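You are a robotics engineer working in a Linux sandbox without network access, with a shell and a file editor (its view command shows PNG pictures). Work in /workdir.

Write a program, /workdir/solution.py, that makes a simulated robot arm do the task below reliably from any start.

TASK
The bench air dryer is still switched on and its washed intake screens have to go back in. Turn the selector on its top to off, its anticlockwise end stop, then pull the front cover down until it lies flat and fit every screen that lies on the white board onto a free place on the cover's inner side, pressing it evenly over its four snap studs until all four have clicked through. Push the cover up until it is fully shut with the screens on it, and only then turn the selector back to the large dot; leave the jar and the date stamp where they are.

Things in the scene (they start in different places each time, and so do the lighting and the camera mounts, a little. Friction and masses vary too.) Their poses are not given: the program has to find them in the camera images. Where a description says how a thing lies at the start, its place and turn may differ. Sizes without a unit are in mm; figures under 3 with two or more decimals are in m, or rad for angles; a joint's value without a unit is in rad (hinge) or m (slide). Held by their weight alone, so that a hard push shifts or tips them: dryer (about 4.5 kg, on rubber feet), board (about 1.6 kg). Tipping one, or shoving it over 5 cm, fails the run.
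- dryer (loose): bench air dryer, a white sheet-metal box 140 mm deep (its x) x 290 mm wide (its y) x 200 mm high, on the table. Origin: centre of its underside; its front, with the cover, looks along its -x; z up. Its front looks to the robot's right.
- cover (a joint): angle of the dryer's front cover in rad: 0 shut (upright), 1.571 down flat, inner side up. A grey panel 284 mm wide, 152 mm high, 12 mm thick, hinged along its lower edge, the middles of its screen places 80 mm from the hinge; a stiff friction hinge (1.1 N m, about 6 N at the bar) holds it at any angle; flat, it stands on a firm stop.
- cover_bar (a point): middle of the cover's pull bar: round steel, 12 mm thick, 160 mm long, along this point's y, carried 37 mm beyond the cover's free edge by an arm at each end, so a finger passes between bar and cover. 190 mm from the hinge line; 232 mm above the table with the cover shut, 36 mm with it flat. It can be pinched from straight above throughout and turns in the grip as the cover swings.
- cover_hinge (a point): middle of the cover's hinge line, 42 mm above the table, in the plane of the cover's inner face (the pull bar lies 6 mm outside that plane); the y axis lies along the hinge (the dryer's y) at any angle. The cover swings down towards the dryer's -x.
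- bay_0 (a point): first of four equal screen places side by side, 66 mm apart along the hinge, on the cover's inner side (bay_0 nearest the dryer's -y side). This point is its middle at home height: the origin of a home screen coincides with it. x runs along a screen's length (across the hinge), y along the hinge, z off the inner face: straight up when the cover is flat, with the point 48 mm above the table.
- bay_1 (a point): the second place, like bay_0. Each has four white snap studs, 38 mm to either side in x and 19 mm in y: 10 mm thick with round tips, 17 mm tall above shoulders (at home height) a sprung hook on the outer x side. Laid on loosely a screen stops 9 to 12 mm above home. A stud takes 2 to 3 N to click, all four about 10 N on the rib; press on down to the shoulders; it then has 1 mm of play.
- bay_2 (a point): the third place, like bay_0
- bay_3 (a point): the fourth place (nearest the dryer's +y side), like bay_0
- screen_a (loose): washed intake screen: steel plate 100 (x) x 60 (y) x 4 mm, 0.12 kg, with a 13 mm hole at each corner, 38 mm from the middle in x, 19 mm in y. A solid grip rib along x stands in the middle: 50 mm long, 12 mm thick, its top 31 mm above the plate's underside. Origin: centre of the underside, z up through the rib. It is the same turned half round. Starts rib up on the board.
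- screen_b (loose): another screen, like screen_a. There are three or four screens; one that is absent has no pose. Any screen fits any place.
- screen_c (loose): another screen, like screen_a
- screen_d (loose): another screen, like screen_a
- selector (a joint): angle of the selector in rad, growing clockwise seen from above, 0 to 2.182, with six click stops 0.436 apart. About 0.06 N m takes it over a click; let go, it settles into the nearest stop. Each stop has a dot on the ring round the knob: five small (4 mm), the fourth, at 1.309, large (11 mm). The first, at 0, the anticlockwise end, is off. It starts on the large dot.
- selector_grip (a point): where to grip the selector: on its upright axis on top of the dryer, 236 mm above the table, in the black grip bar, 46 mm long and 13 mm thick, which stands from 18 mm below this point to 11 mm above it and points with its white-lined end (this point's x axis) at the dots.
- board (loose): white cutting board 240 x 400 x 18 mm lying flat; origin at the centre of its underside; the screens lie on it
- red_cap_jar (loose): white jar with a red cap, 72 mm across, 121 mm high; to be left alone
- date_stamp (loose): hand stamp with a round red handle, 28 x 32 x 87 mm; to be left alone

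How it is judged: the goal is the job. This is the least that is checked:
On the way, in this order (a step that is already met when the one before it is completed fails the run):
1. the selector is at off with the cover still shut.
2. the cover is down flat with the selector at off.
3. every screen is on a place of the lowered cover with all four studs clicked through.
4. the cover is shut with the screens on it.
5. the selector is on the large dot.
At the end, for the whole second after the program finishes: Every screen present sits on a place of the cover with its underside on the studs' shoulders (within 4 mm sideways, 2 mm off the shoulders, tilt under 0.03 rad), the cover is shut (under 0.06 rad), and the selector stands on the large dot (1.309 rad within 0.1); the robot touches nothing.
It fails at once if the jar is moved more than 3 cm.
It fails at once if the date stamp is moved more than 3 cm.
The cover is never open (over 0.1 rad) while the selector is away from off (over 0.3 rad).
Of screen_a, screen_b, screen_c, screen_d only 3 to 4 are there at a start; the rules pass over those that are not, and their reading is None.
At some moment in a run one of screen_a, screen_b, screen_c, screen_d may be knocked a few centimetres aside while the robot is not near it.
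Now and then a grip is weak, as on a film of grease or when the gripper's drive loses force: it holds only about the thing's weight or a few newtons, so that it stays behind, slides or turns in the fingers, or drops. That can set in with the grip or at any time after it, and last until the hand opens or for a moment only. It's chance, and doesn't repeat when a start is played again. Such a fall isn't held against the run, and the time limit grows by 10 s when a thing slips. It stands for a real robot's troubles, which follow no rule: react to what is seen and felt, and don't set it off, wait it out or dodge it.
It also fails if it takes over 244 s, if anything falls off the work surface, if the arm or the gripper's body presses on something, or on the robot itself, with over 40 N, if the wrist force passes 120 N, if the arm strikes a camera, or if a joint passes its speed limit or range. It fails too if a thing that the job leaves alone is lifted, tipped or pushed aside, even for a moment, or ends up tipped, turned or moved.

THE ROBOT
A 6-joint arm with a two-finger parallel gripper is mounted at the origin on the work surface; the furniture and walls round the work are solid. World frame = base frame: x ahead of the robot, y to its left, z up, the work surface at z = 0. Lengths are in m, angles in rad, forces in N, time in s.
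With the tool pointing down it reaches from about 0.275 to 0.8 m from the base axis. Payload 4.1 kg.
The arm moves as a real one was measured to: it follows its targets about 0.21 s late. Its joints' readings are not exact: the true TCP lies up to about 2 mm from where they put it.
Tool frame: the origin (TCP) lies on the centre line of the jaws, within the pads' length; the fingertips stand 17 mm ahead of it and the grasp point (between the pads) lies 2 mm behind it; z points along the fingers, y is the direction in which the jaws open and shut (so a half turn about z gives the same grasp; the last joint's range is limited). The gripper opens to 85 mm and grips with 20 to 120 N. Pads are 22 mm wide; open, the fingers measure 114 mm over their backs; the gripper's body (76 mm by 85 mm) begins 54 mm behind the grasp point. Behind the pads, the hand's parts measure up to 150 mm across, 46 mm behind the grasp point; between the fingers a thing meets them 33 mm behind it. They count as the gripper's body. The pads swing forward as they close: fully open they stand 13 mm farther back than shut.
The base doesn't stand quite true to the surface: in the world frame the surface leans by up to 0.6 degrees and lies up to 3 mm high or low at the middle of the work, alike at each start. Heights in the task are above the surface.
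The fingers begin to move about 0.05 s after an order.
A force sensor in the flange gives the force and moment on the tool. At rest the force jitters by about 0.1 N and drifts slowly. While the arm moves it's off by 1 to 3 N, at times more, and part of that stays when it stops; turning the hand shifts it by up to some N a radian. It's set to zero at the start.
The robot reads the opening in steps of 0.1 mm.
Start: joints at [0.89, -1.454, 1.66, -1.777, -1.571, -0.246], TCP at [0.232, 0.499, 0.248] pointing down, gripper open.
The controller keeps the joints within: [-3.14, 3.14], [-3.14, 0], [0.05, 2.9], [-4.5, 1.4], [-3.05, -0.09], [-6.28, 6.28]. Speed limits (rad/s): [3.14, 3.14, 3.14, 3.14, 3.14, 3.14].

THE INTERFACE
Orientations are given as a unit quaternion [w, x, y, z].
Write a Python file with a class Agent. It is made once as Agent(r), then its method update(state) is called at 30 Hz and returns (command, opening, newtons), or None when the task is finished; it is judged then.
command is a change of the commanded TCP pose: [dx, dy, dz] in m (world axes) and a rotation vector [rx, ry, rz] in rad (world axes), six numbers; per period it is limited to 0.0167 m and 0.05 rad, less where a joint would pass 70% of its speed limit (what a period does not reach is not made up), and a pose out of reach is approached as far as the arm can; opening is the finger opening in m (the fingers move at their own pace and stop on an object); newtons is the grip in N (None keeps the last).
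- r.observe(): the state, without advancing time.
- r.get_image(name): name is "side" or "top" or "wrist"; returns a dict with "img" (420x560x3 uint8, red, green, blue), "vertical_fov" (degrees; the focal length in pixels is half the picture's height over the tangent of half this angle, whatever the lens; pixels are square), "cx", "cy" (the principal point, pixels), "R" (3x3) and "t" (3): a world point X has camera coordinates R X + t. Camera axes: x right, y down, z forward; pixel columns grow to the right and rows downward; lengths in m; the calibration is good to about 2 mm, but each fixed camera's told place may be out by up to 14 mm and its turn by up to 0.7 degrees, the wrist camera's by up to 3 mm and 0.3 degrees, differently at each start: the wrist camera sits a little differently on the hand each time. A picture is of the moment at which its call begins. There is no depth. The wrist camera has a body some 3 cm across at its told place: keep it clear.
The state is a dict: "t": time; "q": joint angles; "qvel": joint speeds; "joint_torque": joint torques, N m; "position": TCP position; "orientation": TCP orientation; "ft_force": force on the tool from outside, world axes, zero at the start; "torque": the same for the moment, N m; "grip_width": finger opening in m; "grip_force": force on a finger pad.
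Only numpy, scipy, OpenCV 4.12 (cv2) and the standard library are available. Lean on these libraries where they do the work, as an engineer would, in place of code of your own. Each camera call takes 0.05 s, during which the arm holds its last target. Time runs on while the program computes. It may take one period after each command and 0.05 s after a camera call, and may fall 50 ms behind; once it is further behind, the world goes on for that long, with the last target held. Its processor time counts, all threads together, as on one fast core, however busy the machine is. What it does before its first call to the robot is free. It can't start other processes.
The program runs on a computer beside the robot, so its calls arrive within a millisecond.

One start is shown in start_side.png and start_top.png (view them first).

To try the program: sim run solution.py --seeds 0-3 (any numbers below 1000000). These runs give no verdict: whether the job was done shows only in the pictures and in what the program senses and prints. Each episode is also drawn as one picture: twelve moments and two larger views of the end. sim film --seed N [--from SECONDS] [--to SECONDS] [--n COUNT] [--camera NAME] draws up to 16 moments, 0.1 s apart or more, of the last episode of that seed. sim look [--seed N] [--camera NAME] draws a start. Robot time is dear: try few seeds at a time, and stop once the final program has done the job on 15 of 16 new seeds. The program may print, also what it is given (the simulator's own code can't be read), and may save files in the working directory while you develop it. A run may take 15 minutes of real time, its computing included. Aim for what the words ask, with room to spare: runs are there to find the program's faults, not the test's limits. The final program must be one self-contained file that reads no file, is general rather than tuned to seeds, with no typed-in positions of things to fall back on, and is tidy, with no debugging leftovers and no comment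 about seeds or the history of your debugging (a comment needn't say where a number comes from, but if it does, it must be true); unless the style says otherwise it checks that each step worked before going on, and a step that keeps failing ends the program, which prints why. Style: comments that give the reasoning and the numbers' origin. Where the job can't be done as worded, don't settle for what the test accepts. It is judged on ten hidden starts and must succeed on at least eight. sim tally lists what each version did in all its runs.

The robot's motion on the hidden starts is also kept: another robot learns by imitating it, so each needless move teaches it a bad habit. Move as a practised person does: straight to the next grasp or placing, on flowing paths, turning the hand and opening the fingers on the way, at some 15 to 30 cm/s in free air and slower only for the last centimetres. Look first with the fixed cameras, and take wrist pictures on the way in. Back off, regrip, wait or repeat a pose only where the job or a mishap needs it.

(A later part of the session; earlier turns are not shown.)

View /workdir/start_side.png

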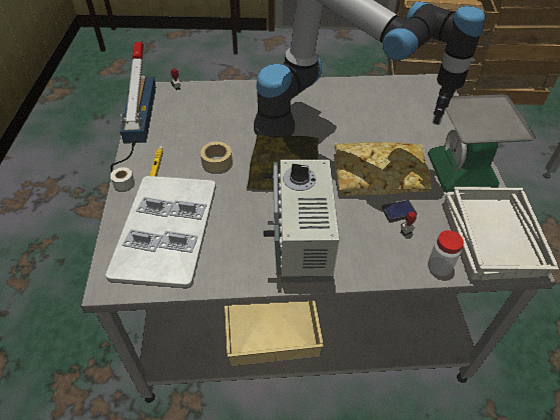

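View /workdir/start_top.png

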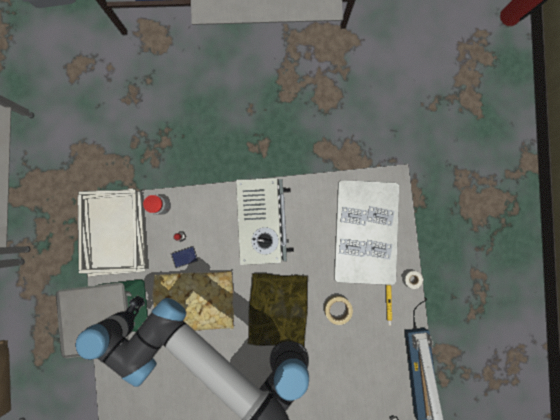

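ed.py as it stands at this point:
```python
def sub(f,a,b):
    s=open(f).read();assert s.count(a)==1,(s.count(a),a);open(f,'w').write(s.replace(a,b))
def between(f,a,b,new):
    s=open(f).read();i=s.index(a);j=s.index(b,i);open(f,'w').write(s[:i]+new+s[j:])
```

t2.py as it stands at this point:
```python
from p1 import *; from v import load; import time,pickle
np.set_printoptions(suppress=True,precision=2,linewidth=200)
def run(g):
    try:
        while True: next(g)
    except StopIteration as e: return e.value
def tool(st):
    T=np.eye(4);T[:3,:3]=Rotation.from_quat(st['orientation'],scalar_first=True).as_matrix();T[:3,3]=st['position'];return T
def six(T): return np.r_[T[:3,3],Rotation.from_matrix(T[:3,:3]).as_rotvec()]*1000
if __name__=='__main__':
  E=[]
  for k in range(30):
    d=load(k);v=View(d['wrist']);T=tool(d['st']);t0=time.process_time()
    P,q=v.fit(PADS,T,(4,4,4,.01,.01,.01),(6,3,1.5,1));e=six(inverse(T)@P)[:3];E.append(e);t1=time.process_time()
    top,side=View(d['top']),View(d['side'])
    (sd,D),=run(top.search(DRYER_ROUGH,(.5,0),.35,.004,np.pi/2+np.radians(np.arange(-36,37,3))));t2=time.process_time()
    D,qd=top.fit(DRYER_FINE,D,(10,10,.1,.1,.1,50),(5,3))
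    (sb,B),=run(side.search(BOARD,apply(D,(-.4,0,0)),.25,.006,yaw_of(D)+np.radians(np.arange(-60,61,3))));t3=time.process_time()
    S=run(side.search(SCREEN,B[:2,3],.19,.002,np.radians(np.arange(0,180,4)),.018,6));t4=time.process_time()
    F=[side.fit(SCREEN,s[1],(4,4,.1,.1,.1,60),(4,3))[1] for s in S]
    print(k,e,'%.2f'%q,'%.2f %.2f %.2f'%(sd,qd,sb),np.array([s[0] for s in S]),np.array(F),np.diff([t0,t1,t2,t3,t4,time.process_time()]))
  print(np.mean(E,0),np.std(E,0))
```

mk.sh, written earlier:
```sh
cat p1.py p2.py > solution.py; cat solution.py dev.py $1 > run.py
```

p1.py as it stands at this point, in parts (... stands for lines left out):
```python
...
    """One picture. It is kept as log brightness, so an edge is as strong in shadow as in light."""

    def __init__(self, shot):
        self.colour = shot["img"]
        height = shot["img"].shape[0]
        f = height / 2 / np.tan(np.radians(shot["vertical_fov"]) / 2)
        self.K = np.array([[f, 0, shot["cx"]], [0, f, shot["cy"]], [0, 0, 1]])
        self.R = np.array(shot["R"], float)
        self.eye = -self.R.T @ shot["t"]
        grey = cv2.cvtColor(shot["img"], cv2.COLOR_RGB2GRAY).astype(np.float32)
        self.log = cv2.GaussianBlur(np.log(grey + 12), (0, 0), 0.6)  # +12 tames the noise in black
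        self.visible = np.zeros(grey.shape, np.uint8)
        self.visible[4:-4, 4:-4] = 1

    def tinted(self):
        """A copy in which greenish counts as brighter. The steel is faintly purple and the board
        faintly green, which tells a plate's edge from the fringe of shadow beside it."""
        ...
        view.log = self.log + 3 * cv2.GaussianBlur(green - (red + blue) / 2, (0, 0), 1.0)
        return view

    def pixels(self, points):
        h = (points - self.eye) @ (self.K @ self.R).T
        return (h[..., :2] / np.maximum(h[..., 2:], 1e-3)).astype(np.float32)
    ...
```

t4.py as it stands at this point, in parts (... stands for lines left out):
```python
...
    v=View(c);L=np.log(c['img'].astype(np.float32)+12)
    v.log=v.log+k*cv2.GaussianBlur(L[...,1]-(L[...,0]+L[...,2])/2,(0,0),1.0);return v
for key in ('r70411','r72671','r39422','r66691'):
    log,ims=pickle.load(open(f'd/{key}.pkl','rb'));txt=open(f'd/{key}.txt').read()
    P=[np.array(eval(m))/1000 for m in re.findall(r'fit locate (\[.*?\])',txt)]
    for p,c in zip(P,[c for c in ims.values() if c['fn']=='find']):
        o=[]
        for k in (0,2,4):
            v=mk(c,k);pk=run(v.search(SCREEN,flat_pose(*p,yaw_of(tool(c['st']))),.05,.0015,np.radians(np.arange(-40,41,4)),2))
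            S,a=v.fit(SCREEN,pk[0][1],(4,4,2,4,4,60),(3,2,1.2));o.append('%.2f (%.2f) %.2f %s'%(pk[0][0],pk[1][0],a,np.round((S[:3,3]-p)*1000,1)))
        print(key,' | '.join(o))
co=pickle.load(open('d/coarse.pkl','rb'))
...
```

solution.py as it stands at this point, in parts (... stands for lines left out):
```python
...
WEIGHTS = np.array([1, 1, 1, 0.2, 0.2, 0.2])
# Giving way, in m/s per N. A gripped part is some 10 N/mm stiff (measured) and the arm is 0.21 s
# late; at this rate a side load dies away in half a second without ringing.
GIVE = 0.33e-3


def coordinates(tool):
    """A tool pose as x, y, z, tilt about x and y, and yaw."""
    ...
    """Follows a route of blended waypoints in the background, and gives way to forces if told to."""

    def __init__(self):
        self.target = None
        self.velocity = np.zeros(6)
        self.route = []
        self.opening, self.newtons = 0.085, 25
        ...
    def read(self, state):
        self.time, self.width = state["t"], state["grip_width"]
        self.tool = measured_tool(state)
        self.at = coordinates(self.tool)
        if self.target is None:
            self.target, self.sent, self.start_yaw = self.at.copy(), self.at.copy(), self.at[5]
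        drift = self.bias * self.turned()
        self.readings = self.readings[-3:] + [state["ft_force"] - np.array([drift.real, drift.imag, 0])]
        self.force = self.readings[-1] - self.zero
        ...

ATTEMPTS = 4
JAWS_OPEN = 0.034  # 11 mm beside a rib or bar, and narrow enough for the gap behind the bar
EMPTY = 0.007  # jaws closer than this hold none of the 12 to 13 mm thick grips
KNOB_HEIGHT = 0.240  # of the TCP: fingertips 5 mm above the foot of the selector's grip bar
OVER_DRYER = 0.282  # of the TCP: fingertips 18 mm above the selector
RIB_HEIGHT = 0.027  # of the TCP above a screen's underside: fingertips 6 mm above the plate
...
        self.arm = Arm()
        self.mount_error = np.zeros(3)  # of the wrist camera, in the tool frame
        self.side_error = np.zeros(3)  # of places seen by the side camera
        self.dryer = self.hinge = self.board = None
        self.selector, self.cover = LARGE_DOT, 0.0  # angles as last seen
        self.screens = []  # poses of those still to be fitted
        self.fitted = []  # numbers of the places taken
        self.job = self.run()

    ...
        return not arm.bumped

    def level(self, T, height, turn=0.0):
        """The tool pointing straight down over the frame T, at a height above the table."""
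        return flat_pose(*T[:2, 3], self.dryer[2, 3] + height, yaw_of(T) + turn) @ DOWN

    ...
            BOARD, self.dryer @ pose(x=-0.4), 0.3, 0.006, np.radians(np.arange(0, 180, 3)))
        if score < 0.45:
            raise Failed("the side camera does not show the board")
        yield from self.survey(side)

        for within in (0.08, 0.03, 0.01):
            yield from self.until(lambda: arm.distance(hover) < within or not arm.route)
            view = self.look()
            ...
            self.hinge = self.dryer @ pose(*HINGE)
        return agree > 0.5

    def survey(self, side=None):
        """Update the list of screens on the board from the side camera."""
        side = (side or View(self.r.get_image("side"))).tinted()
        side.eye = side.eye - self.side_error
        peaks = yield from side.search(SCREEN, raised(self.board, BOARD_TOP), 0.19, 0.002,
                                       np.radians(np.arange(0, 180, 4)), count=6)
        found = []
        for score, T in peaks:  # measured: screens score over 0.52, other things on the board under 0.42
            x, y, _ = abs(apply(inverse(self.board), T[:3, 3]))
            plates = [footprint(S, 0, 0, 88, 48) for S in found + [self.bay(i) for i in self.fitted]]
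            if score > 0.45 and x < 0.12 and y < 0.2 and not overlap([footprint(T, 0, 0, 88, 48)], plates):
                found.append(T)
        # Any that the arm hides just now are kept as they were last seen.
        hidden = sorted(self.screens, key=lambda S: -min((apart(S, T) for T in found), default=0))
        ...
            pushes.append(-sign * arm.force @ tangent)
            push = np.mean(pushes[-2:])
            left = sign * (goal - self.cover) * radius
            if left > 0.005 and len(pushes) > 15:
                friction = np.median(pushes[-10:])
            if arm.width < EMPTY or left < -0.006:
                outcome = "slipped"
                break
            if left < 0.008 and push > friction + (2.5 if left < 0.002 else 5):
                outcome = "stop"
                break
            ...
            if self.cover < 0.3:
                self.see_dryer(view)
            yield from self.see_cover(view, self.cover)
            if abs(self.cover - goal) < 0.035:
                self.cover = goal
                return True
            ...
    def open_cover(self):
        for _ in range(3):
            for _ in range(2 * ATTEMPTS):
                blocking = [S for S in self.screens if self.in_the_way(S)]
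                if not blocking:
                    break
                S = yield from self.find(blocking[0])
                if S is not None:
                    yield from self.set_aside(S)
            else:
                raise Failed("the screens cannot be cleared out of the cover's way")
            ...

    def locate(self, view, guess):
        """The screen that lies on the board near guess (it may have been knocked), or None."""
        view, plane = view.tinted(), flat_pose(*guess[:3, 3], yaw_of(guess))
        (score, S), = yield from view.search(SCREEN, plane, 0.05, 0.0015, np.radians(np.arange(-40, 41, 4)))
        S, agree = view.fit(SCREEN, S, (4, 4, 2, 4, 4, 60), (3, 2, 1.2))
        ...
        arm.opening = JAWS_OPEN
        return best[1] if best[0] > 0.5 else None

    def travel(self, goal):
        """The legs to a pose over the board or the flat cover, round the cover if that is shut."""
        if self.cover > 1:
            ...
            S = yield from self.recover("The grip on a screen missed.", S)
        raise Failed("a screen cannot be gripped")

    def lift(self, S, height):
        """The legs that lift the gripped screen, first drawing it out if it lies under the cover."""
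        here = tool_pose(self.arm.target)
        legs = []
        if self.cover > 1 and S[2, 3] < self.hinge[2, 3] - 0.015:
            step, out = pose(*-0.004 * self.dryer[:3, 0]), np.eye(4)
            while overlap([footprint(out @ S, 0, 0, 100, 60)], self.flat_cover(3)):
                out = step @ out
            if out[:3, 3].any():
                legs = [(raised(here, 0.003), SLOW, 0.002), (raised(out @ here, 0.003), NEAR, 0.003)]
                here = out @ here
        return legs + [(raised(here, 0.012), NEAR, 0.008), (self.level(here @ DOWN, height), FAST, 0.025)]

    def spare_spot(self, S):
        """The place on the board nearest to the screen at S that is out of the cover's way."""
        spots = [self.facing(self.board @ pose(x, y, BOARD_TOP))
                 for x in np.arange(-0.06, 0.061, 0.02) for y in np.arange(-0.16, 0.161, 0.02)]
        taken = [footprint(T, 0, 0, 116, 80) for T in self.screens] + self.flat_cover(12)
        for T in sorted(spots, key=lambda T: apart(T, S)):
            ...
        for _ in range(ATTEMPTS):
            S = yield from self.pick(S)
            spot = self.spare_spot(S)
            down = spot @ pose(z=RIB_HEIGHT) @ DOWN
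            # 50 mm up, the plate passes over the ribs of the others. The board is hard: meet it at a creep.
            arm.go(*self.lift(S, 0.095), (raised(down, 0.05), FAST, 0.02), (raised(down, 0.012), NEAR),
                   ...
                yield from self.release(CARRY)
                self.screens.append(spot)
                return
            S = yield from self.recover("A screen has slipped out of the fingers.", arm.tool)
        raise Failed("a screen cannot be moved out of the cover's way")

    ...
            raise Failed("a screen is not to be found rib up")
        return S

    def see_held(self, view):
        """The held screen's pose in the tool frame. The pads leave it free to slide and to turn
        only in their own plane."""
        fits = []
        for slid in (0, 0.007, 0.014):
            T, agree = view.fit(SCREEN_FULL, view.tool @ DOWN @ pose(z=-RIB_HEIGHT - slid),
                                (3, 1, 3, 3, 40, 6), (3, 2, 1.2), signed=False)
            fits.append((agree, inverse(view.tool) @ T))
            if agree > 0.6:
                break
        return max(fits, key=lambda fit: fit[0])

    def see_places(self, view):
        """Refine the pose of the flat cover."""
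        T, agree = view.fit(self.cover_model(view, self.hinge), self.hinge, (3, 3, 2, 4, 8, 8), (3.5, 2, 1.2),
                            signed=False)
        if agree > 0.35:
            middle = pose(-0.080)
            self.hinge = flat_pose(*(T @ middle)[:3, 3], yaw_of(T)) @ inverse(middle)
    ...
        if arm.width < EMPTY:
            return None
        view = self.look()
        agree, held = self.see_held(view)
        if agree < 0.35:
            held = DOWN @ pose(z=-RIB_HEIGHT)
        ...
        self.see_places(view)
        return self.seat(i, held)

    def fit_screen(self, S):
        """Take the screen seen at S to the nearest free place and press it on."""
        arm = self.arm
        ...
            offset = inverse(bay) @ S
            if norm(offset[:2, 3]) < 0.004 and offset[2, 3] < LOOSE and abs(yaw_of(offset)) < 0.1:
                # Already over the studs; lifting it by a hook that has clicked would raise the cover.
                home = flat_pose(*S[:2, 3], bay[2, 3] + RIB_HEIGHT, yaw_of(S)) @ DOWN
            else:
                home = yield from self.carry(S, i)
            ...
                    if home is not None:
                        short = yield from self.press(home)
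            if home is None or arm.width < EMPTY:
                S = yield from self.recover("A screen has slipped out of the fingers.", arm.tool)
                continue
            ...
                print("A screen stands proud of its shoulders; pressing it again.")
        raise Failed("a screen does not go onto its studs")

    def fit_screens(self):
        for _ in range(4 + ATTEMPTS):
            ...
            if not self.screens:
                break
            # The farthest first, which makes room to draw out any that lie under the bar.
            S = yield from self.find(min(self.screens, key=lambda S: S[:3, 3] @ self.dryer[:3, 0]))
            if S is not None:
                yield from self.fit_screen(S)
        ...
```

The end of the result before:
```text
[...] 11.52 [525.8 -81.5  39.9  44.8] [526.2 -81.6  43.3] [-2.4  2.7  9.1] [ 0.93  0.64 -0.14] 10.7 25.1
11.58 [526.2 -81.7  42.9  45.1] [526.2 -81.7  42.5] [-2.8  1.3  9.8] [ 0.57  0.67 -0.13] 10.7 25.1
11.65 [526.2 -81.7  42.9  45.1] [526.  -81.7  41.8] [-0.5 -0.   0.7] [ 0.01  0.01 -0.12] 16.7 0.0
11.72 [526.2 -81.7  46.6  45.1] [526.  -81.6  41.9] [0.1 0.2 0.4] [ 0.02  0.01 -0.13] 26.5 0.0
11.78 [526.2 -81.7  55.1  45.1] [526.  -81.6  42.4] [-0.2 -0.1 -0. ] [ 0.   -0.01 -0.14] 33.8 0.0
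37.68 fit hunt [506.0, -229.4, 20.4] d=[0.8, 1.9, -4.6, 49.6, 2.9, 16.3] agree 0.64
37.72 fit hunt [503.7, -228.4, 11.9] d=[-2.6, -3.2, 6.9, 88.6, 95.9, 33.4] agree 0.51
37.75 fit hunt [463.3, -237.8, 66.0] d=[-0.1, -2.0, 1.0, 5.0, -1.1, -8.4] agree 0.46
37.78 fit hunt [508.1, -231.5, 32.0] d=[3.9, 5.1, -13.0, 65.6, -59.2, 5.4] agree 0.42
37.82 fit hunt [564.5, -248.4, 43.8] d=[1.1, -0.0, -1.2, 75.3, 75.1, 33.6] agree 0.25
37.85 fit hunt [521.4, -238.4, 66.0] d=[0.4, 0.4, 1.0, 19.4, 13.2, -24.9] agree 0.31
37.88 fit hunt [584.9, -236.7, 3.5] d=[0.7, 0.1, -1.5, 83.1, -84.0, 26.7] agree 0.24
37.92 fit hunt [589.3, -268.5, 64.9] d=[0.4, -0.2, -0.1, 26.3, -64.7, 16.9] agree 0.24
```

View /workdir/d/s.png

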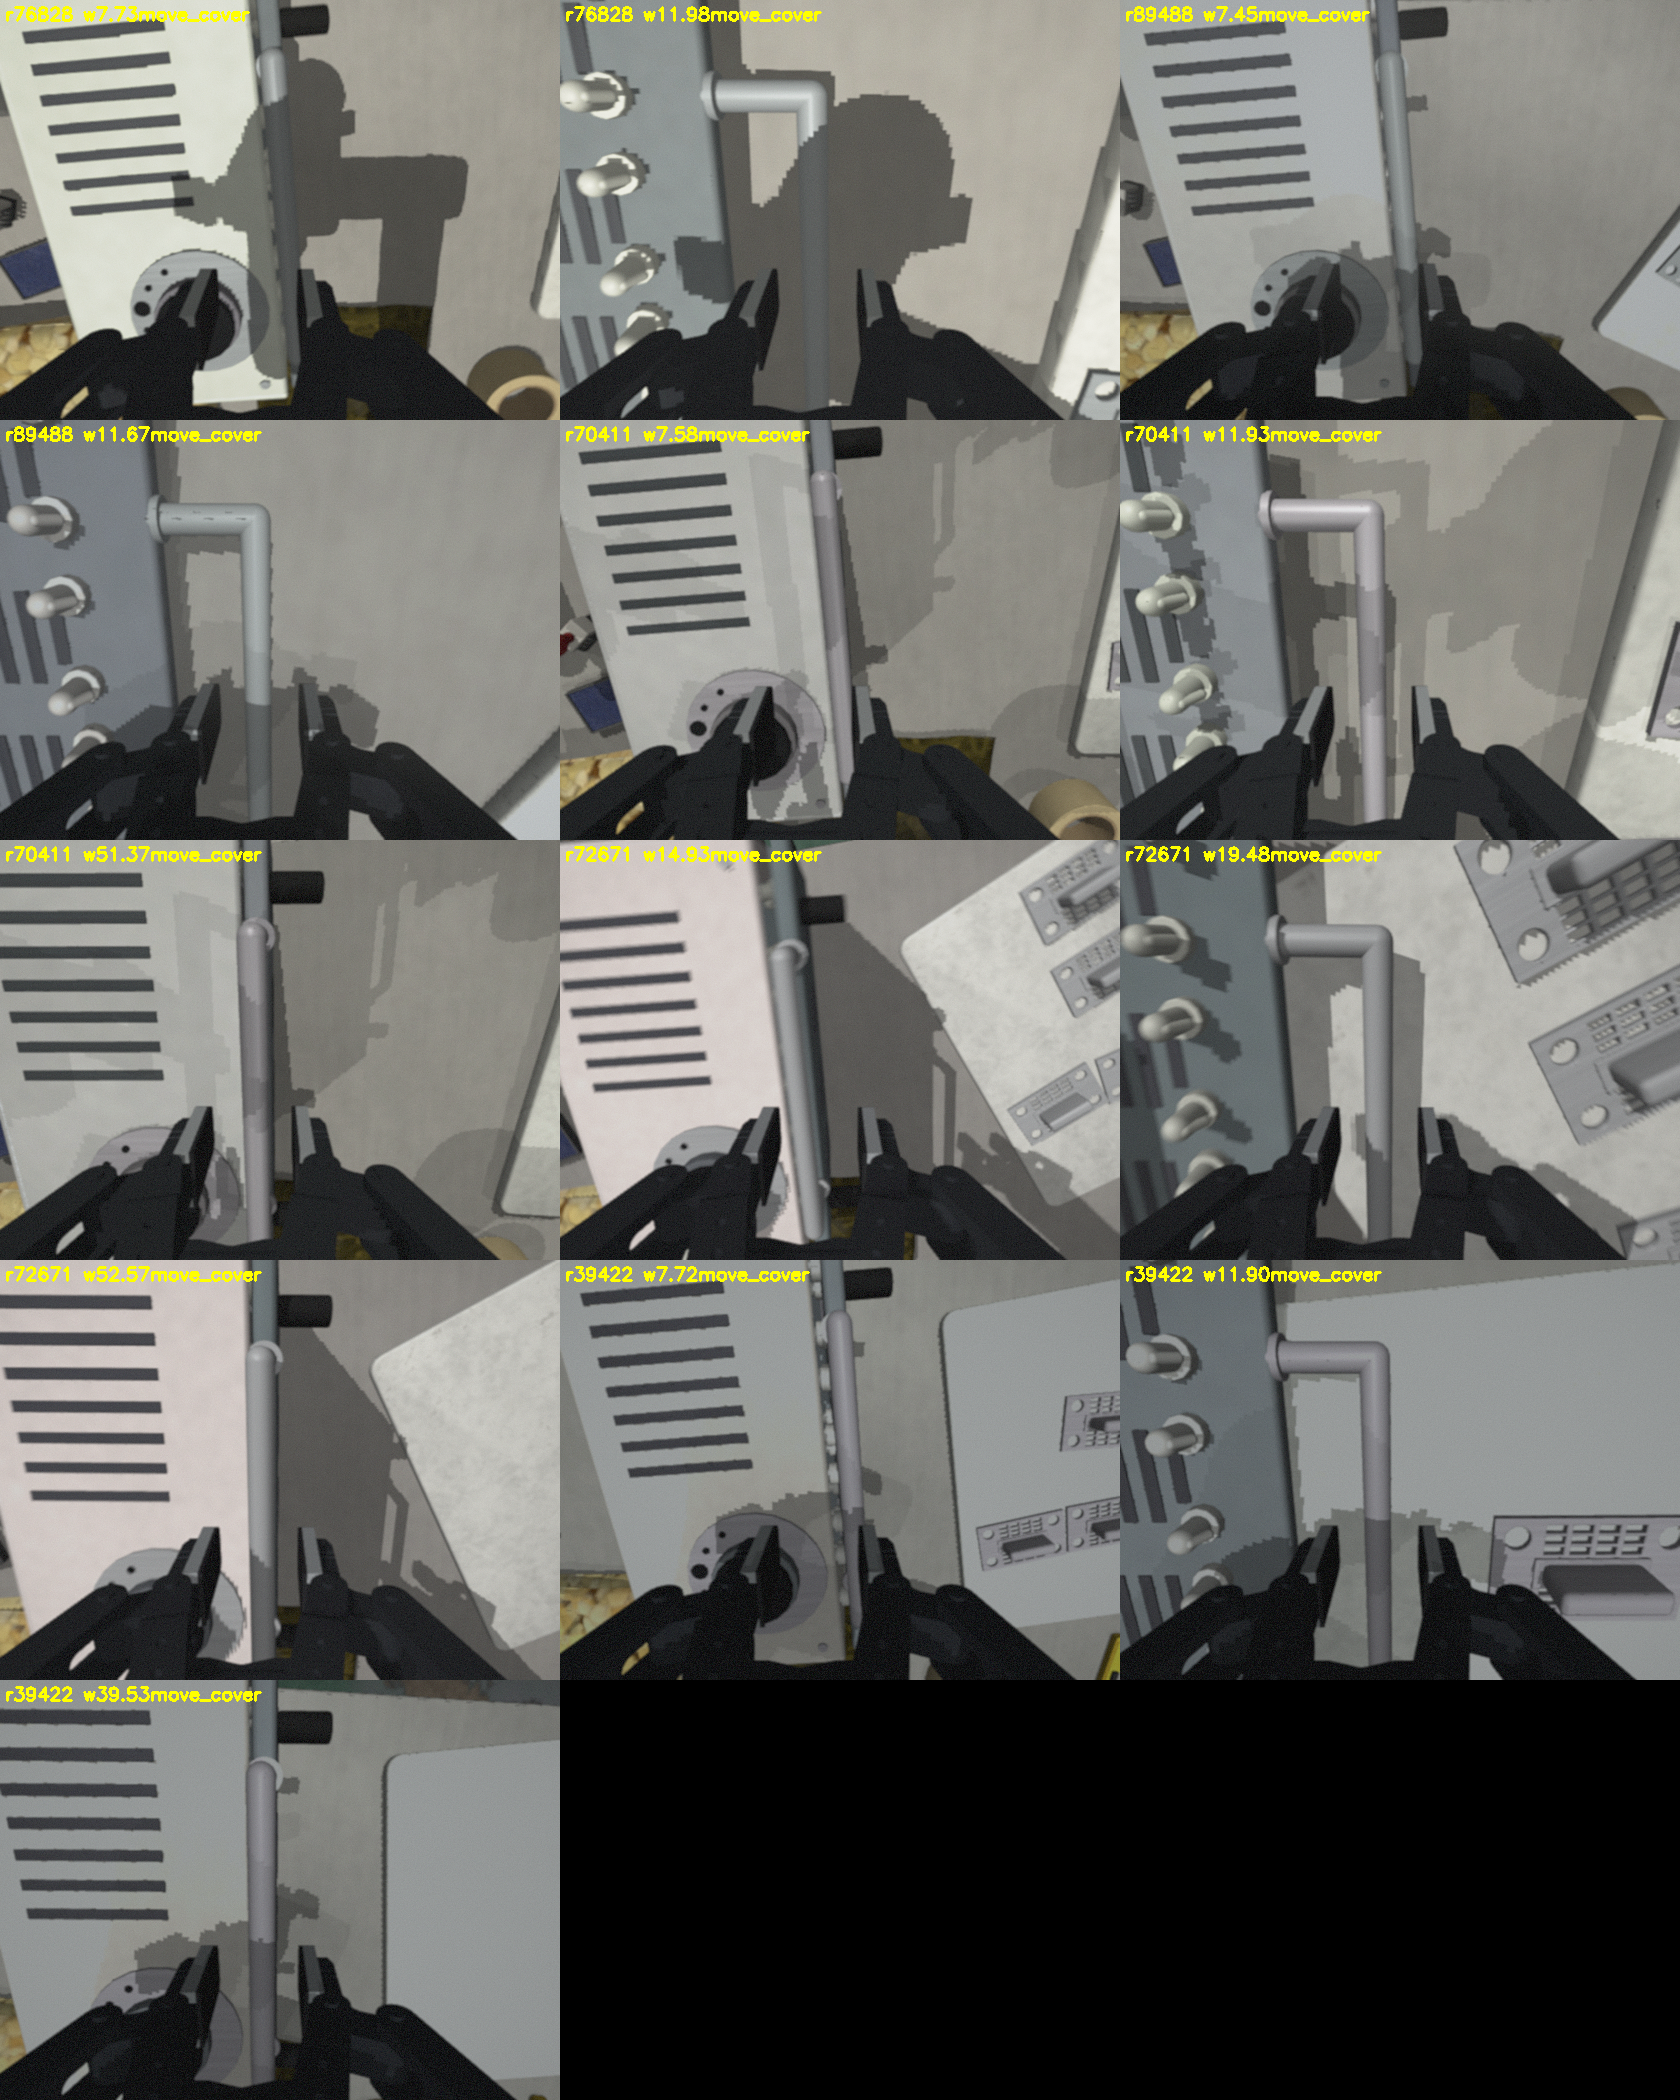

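```bash
cd /workdir; python3 - <<'E'
from ed import *
between('p1.py','    def tinted(','    def pixels','''    def hue_at(self, points):
        """The median log colour at these world points, without its brightness."""
        colour = np.median(cv2.remap(self.colour, self.pixels(points[None]), None, cv2.INTER_LINEAR)[0], axis=0)
        return colour - colour.mean()

    def tinted(self, tint):
        """A copy in which the hue tint counts as brighter and its opposite as darker."""
        view = copy.copy(self)
        view.log = self.log + cv2.GaussianBlur(self.colour @ tint.astype(np.float32), (0, 0), 1.0)
        return view

''')
between('p1.py','        self.colour = shot','        height = shot','')
between('p1.py','        grey = cv2','        self.visible[4','''        self.colour = np.log(shot["img"].astype(np.float32) + 12)  # +12 tames the noise in black
        self.log = cv2.GaussianBlur(self.colour @ np.float32([0.3, 0.5, 0.2]), (0, 0), 0.6)
        self.visible = np.zeros(self.log.shape, np.uint8)
''')
sub('p2.py','"side"))).tinted()','"side"))).tinted(self.tint)')
sub('p2.py','view.tinted(),','view.tinted(self.tint),')
sub('p2.py','''        self.dryer = self.hinge = self.board = None
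''','''        self.tint = np.zeros(3)  # the hue that tells the board from the screens
        self.dryer = self.hinge = self.board = None
''')
sub('p2.py','''        yield from self.survey(side)
''','''        yield from self.survey(side)
        self.learn_tint(side)
''')
sub('p2.py','''    def survey(self, side=None):''','''    def learn_tint(self, side):
        """Steel and board differ faintly in hue. That tells a plate's edge from the fringe of
        shadow beside it, and shows it where glare makes it as bright as the board."""
        if self.screens:
            steel = corners((-46, -40, -34, 34, 40, 46), (-6, 0, 6), (4,))
            beside = corners(range(-40, 41, 10), (-42, 42), (0,))
            plate, board = (side.hue_at(np.vstack([apply(S, p) for S in self.screens])) for p in (steel, beside))
            self.tint = 3.5 * (board - plate) / max(norm(board - plate), 0.03)  # as noisy as the brightness

    def survey(self, side=None):''')
between('p2.py','        for score, T in peaks:  # measured','                found.append(T)','''        for score, T in peaks:  # measured: screens score over 0.52, other things on the board under 0.45
            x, y, _ = abs(apply(inverse(self.board), T[:3, 3]))
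            others = [footprint(S, 0, 0, 88, 48) for S in found]
            on_cover = self.cover > 1 and overlap([footprint(T, 0, 0, 1, 1)], [footprint(self.hinge, -76, 0, 152, 360)])
            if score > 0.46 and x < 0.12 and y < 0.2 and not on_cover and not overlap([footprint(T, 0, 0, 88, 48)], others):
''')
sub('p2.py','''        self.at = coordinates(self.tool)
''','''        self.at = coordinates(self.tool)
        if self.width > EMPTY and state["grip_force"] > 0.3:
            self.last_held = self.tool
''')
sub('p2.py','''        self.target = None
''','''        self.target = self.last_held = None
''')
sub('p2.py','EMPTY = 0.007  # jaws closer than this hold none of the 12 to 13 mm thick grips\n','')
sub('p2.py','GIVE = 0.33e-3\n','GIVE = 0.33e-3\nEMPTY = 0.007  # jaws closer than this hold none of the 12 to 13 mm thick grips\n')
sub('p2.py','if left > 0.005 and len','if left > 0.008 and len')
sub('p2.py','(2.5 if left < 0.002 else 5)','(3 if left < 0.005 else 4.5)')
sub('p2.py','''            if abs(self.cover - goal) < 0.035:''','''            # The picture is good to about 0.03 rad near flat; a stop that was felt is surer.
            if abs(self.cover - goal) < (0.06 if outcome == "stop" and goal == FLAT else 0.035):''')
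between('p2.py','    def hunt(','    def travel','''    def spot_screen(self, view, centre):
        """The screen, not one already known, that shows around centre at any height, turn and
        slant, or None. Its contrast with whatever it has fallen on is unknown."""
        known = self.screens + [self.bay(i) for i in self.fitted]
        best = (0.0, None)

        def try_out(peaks):
            nonlocal best
            for _, S in sorted(peaks, key=lambda peak: -peak[0])[:6]:
                S, agree = view.fit(SCREEN_FULL, S, (5, 5, 15, 200, 200, 80), (2.5, 2.5, 2, 1.2), signed=False)
                if agree > best[0] and -0.01 < S[2, 3] < 0.09 and all(apart(S, T) > 0.025 for T in known):
                    best = (agree, S)
                yield

        level = []
        for height in (0.0, 0.02, 0.042, 0.064):  # table, board, cover, studs' tips
            level += yield from view.search(SCREEN_FULL, pose(*centre[:2], height), 0.13, 0.002,
                                            np.radians(np.arange(0, 180, 5)), count=6, signed=False)
        level = [peak for peak in level if all(apart(peak[1], T) > 0.025 for T in known)]
        yield from try_out(level)
        # A slanting screen still gives a weak level match: try slants around each of the best ones.
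        slants = [(size * np.cos(a), size * np.sin(a), 0)
                  for size, step in ((0.25, 60), (0.55, 30)) for a in np.radians(np.arange(0, 360, step))]
        for _ in range(4):
            if best[0] > 0.64 or not level:
                break
            S = max(level, key=lambda peak: peak[0])[1]
            level = [peak for peak in level if apart(peak[1], S) > 0.035]
            peaks = []
            for height in (0.015, 0.04, 0.065):
                along = view.eye + (S[:3, 3] - view.eye) * (height - view.eye[2]) / (S[2, 3] - view.eye[2])
                for slant in slants:
                    peaks += yield from view.search(SCREEN_FULL, flat_pose(*along, yaw_of(S)) @ pose(turn=slant), 0.035,
                                                    0.002, np.radians(np.arange(-20, 21, 5)), signed=False)
                    if len(peaks) % 4 == 0:
                        yield
            yield from try_out(peaks)
        return best[1] if best[0] > 0.5 else None

    def hunt(self, near):
        """Look for a screen that has gone astray around the pose near; its pose, or None."""
        arm = self.arm
        x, y, _ = apply(inverse(self.dryer), near[:3, 3])
        for shift in (0.02, -0.09, 0.11):  # the picture is wide, but short along the way to the cover
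            arm.opening = 0.085  # out of the picture
            hover = self.level(self.dryer @ pose(min(x + shift, -0.15), y), 0.19, np.pi)
            arm.go(*self.travel(hover))
            yield from self.arrive(0.01)
            S = yield from self.spot_screen(self.look(), apply(hover, (0.03, 0, 0)))
            arm.opening = JAWS_OPEN
            if S is not None:  # a closer picture on the way in tells the height better
                closer = self.grasp(S) @ pose(z=-0.1)
                arm.go((closer, FAST, 0.015), (closer @ pose(z=0.025), NEAR))
                yield from self.until(lambda: arm.distance(closer) < 0.015 or not arm.route)
                T, agree = self.look().fit(SCREEN_FULL, S, (4, 4, 6, 60, 60, 30), (3, 2, 1.2), signed=False)
                return T if agree > 0.45 else S
        return None

    def leaning(self, tool, least):
        """The tool turned about its TCP: upright if it leans by less than least (rad), and never
        leaning more than 0.1 rad towards the dryer, whose front is 80 mm from the places."""
        c = coordinates(tool)
        about = self.dryer[:2, 1]
        c[3:5] -= about * max(c[3:5] @ about - 0.1, 0)
        c[3:5] *= norm(c[3:5]) > least
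        return tool_pose(c)

    def grasp(self, S):
        return self.leaning(self.facing(S) @ pose(z=RIB_HEIGHT) @ DOWN, 0.08)

''')
between('p2.py','    def find(','    def lift','''    def find(self, choose):
        """Fly to the screen that choose() names, looking on the way in; its pose, or None."""
        arm = self.arm

        def head_for(guess):  # from 150 mm up the whole screen shows ahead of the fingertips
            hover = self.level(self.facing(guess), 0.15)
            arm.go(*self.travel(hover), (raised(hover, -0.045), NEAR))
            return hover

        head_for(choose())
        yield from self.survey()  # one may have been knocked since the last look
        guess = choose()
        self.screens = [S for S in self.screens if S is not guess]
        hover = head_for(guess)
        yield from self.until(lambda: not arm.route or (apart(arm.tool, hover) < 0.035 and arm.distance(hover) < 0.05))
        S = yield from self.locate(self.look(), guess)
        if S is None:
            print("A screen is not where it was; looking round.")
            S = yield from self.hunt(guess)
        return S

    def pick(self, S):
        """Grip the screen seen at S by its rib; returns its pose."""
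        arm = self.arm
        for _ in range(ATTEMPTS):
            if (yield from self.reach(self.grasp(S))):
                arm.tare()
                if (yield from self.grip(50)):
                    arm.stiffen()
                    self.held = inverse(self.grasp(S)) @ self.facing(S)
                    return self.facing(S)
            yield from self.release(CARRY)
            S = yield from self.recover("The grip on a screen missed.", S)
        raise Failed("a screen cannot be gripped")

''')
between('p2.py','    def lift(','    def spare_spot','''    def lift(self, S, height):
        """The legs that lift the gripped screen, first drawing it out from under the cover's bar."""
        here = tool_pose(self.arm.target)
        out = np.zeros(3)
        if tilt_of(S) > 0.4:  # fallen in behind the bar: out the way it went in, up its slope
            out = np.array([0, 0, 1]) - S[2, 2] * S[:3, 2]
            out *= 0.025 / norm(out)
        elif self.cover > 1 and S[2, 3] < self.hinge[2, 3] - 0.018:
            while overlap([footprint(pose(*out) @ S, 0, 0, 100, 60)], self.flat_cover(3)):
                out -= 0.004 * self.dryer[:3, 0]
        legs = []
        if out.any():
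            legs = [(raised(here, 0.003), SLOW, 0.002), (raised(pose(*out) @ here, 0.003), SLOW, 0.003)]
            here = pose(*out) @ here
        return legs + [(raised(here, 0.012 + 0.05 * tilt_of(S)), NEAR, 0.008), (self.level(here, height), FAST, 0.025)]

''')
s=open('p2.py').read()
s=s.replace('"A screen has slipped out of the fingers.", arm.tool)','"A screen has slipped out of the fingers.", arm.last_held)')
open('p2.py','w').write(s)
sub('p2.py','''        self.fitted = []  # numbers''','''        self.held = None  # pose of the gripped screen in the tool frame
        self.fitted = []  # numbers''')
sub('p2.py','''                blocking = [S for S in self.screens if self.in_the_way(S)]
                if not blocking:
                    break
                S = yield from self.find(blocking[0])
                if S is not None:
''','''                if not any(map(self.in_the_way, self.screens)):
                    break
                S = yield from self.find(lambda: max(self.screens, key=self.in_the_way))
                if S is not None:
''')
sub('p2.py','self.find(min(self.screens','self.find(lambda: min(self.screens')
between('p2.py','    def see_held(','    def see_places','''    def see_held(self, view):
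        """Update the gripped screen's pose in the hand. A weak grip lets it slide and turn, but
        only in the plane of the pads."""
        best = (0.45, self.held)
        for turn in (0, 0.12, -0.12, 0.25, -0.25, 0.4, -0.4):
            for slid in (0, 0.006, 0.012):
                guess = view.tool @ pose(0, 0, slid, (0, turn, 0)) @ self.held
                T, agree = view.fit(SCREEN_FULL, guess, (3, 1, 3, 3, 50, 6), (3, 2, 1.2), signed=False)
                if agree > best[0]:
                    best = (agree, inverse(view.tool) @ T)
                if agree > 0.58:
                    self.held = best[1]
                    return
            yield
        self.held = best[1]

''')
between('p2.py','    def seat(','    def press','''    def seat(self, place):
        """The tool pose that puts the gripped screen at the pose place."""
        tool = self.leaning(self.facing(place) @ inverse(self.held), 0.05)
        tool[:3, 3] = place[:3, 3] - tool[:3, :3] @ self.held[:3, 3]
        return tool

''')
between('p2.py','        agree, held = self.see_held','    def fit_screen','''        yield from self.see_held(view)
        view.hide(apply(view.tool @ self.held, corners((-52, 52), (-32, 32), (0, 4))))
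        self.see_places(view)
        return self.seat(self.bay(i))

''')
sub('p2.py','down = spot @ pose(z=RIB_HEIGHT) @ DOWN','down = self.seat(spot)')
sub('p2.py','home = flat_pose(*S[:2, 3], bay[2, 3] + RIB_HEIGHT, yaw_of(S)) @ DOWN','home = self.seat(flat_pose(*S[:2, 3], bay[2, 3], yaw_of(S)))')
sub('p2.py','''        """The tool pointing straight down over the frame T''','''        """The tool pointing straight down over the frame T''')
E
sh mk.sh; cat > t5.py <<'E'
from t2 import run,six,tool
from solution import *
import re,sys,pickle,time
np.set_printoptions(suppress=True,precision=2,linewidth=200)
class R:
    def observe(s): return s.c['st']
    def get_image(s,n): return s.c
for key in sys.argv[2:]:
    log,ims=pickle.load(open(f'd/{key}.pkl','rb'));txt=open(f'd/{key}.txt').read()
    r=R();A=Agent(r);side=View(next(c for k,c in ims.items() if k[0]=='s'))
    A.board=pose(*np.array(eval(re.findall(r'search start (.*)',txt)[2])[0][1])/1000)
    (sc,A.board),=run(side.search(BOARD,A.board,.02,.006,np.radians(np.arange(0,180,3))))
    run(A.survey(side));A.learn_tint(side);A.screens=[]
    print(key,A.tint,[round(float(p[0]),2) for v in (side,side.tinted(A.tint)) for p in run(v.search(SCREEN,raised(A.board,.018),.19,.002,np.radians(np.arange(0,180,4)),5))])
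    if sys.argv[1]=='find':
      for c in [c for c in ims.values() if c['fn']=='find']:
        r.c=c;A.arm.width=c['st']['grip_width'];v=A.look();o=[]
        for w in (v,v.tinted(A.tint)):
            pl=flat_pose(*apply(v.tool,(.025,0,0))[:2],.017,yaw_of(v.tool))
            pk=run(w.search(SCREEN,pl,.05,.0015,np.radians(np.arange(-40,41,4)),2));S,a=w.fit(SCREEN,pk[0][1],(4,4,2,4,4,60),(3,2,1.2));o.append('%.2f (%.2f) %.2f %s'%(pk[0][0],pk[1][0],a,six(S)[:3]))
        print('   ',' | '.join(o))
    else:
      F=[(float(t),np.array(eval(p))/1000) for t,p in re.findall(r'(\S+) fit see_fitted (\[.*?\])',txt)]
      for k,c in ims.items():
        if c['fn']=='hunt':
            r.c=c;A.arm.width=c['st']['grip_width'];v=A.look();A.screens=[pose(*p) for t,p in F if t<c['st']['t']]
            L=[];f=v.fit
            def ff(*a,**k):
                o=f(*a,**k);L.append(round(float(o[1]),2));return o
            v.fit=ff;t0=time.process_time();S=run(A.spot_screen(v,apply(v.tool,(.03,0,0))))
            print('   ',k,None if S is None else (six(S)[:3],round(tilt_of(S),2)),L,round(time.process_time()-t0,1))
E
python3 t5.py find r70411 r39422 r89488 r15896 r76828; python3 t5.py hunt r89488 r15896 r31679 r76828
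```

```text
r70411 [ 0.72  2.04 -2.75] [0.73, 0.64, 0.63, 0.57, 0.32, 0.8, 0.76, 0.74, 0.71, 0.36]
    0.55 (0.21) 0.40 [ 545.62 -364.81   17.91] | 0.74 (0.28) 0.59 [ 549.26 -364.85   18.04]
    0.53 (0.27) 0.28 [ 415.26 -355.14   17.  ] | 0.68 (0.33) 0.39 [ 414.04 -354.76   18.13]
    0.57 (0.19) 0.48 [ 547.53 -261.26   18.12] | 0.70 (0.19) 0.71 [ 551.3  -261.13   17.85]
    0.61 (0.19) 0.44 [ 418.18 -249.11   18.01] | 0.73 (0.19) 0.59 [ 421.62 -248.81   18.13]
r39422 [-0.98  2.81 -1.84] [0.83, 0.66, 0.63, 0.3, 0.27, 0.88, 0.74, 0.72, 0.32, 0.29]
    0.49 (0.19) 0.56 [ 448.91 -317.96   18.11] | 0.66 (0.18) 0.63 [ 448.93 -317.9    18.27]
    0.49 (0.25) 0.35 [ 567.11 -282.56   17.83] | 0.54 (0.27) 0.47 [ 567.34 -282.37   17.97]
    0.48 (0.22) 0.50 [ 418.44 -219.12   17.74] | 0.65 (0.23) 0.55 [ 418.4  -218.88   18.22]
r89488 [ 0.87 -0.89  0.02] [0.85, 0.83, 0.81, 0.78, 0.38, 0.85, 0.83, 0.81, 0.78, 0.38]
    0.69 (0.35) 0.52 [ 516.25 -368.03   18.11] | 0.73 (0.36) 0.54 [ 516.34 -368.06   18.26]
    0.66 (0.28) 0.58 [ 398.75 -319.18   18.13] | 0.68 (0.29) 0.58 [ 398.85 -319.22   18.07]
    0.24 (0.15) 0.24 [ 517.28 -231.45   16.79] | 0.25 (0.16) 0.26 [ 517.32 -231.4    16.87]
    0.74 (0.20) 0.56 [ 431.7  -219.01   17.42] | 0.76 (0.20) 0.58 [ 431.71 -219.04   17.5 ]
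r15896 [ 2.38 -2.24 -0.13] [0.78, 0.76, 0.69, 0.68, 0.42, 0.84, 0.8, 0.75, 0.74, 0.41]
    0.41 (0.20) 0.40 [ 567.28 -362.06   17.64] | 0.49 (0.20) 0.54 [ 566.43 -361.76   17.67]
    0.41 (0.20) 0.46 [ 438.77 -355.02   17.94] | 0.50 (0.21) 0.52 [ 438.91 -354.99   17.83]
    0.32 (0.22) 0.28 [ 563.21 -265.74   16.86] | 0.41 (0.24) 0.41 [ 564.38 -265.62   17.52]
    0.39 (0.21) 0.44 [ 435.1  -258.68   17.52] | 0.49 (0.23) 0.51 [ 435.18 -258.78   17.68]
r76828 [ 1.95  0.83 -2.78] [0.82, 0.82, 0.81, 0.74, 0.37, 0.89, 0.86, 0.85, 0.8, 0.36]
    0.73 (0.30) 0.64 [ 552.99 -390.74   18.49] | 0.89 (0.33) 0.74 [ 552.93 -390.78   18.64]
r89488 [ 0.87 -0.89  0.02] [0.85, 0.83, 0.81, 0.78, 0.38, 0.85, 0.83, 0.81, 0.78, 0.38]
    w18.33 (array([ 456.77, -100.4 ,    1.2 ]), np.float64(0.01)) [0.71, 0.56, 0.32, 0.25, 0.28, 0.22] 0.3
    w30.62 (array([517.98,  76.16,  48.37]), np.float64(0.01)) [0.88, 0.56, 0.38, 0.29, 0.27, 0.38] 0.2
    w37.37 (array([ 430.62, -221.45,   17.17]), np.float64(0.08)) [0.63, 0.51, 0.59, 0.58, 0.43, 0.5, 0.52, 0.62, 0.63, 0.54, 0.41, 0.51, 0.68, 0.66, 0.7, 0.57, 0.55, 0.55] 0.9
    w42.67 (array([579.52,  34.84,  62.32]), np.float64(0.52)) [0.48, 0.44, 0.45, 0.4, 0.31, 0.22, 0.65, 0.5, 0.52, 0.61, 0.48, 0.4] 0.5
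    w56.30 (array([ 596.89, -113.38,    0.86]), np.float64(0.05)) [0.36, 0.29, 0.68, 0.35, 0.33, 0.31] 0.3
r15896 [ 2.38 -2.24 -0.13] [0.78, 0.76, 0.69, 0.68, 0.42, 0.84, 0.8, 0.75, 0.74, 0.41]
    w14.43 (array([ 566.35, -362.91,   19.08]), np.float64(0.04)) [0.65, 0.57, 0.59, 0.59, 0.41, 0.55] 0.3
    w23.60 (array([ 438.96, -356.13,   19.34]), np.float64(0.06)) [0.65, 0.53, 0.58, 0.47, 0.48, 0.45] 0.2
    w28.45 (array([458.55, -96.2 ,   3.25]), np.float64(0.02)) [0.85, 0.84, 0.25, 0.3, 0.33, 0.35] 0.2
    w36.65 (array([ 564.29, -264.26,   11.85]), np.float64(0.1)) [0.48, 0.63, 0.66, 0.36, 0.22, 0.62] 0.3
    w44.15 (array([591.8 ,  25.82,  56.6 ]), np.float64(0.32)) [0.4, 0.25, 0.29, 0.46, 0.3, 0.26, 0.79, 0.79, 0.71, 0.46, 0.55, 0.45] 0.6
    w53.95 (array([ 434.51, -257.24,   11.97]), np.float64(0.12)) [0.64, 0.65, 0.64, 0.21, 0.28, 0.26] 0.4
    w58.83 (array([ 605.34, -141.21,    2.37]), np.float64(0.03)) [0.84, 0.31, 0.32, 0.35, 0.81, 0.32] 0.4
r31679 [ 1.15  1.69 -2.84] [0.86, 0.81, 0.77, 0.73, 0.31, 0.89, 0.85, 0.83, 0.78, 0.32]
    w25.03 (array([ 447.15, -125.7 ,   13.84]), np.float64(0.13)) [0.26, 0.27, 0.25, 0.22, 0.74, 0.3] 0.3
r76828 [ 1.95  0.83 -2.78] [0.82, 0.82, 0.81, 0.74, 0.37, 0.89, 0.86, 0.85, 0.8, 0.36]
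    w18.67 None [0.31, 0.38, 0.36, 0.25, 0.32, 0.34, 0.32, 0.36, 0.33, 0.36, 0.36, 0.35, 0.36, 0.34, 0.42, 0.34, 0.37, 0.37, 0.35, 0.29, 0.31, 0.32, 0.35, 0.41, 0.25, 0.27, 0.28, 0.27, 0.26, 0.25] 1.7
```

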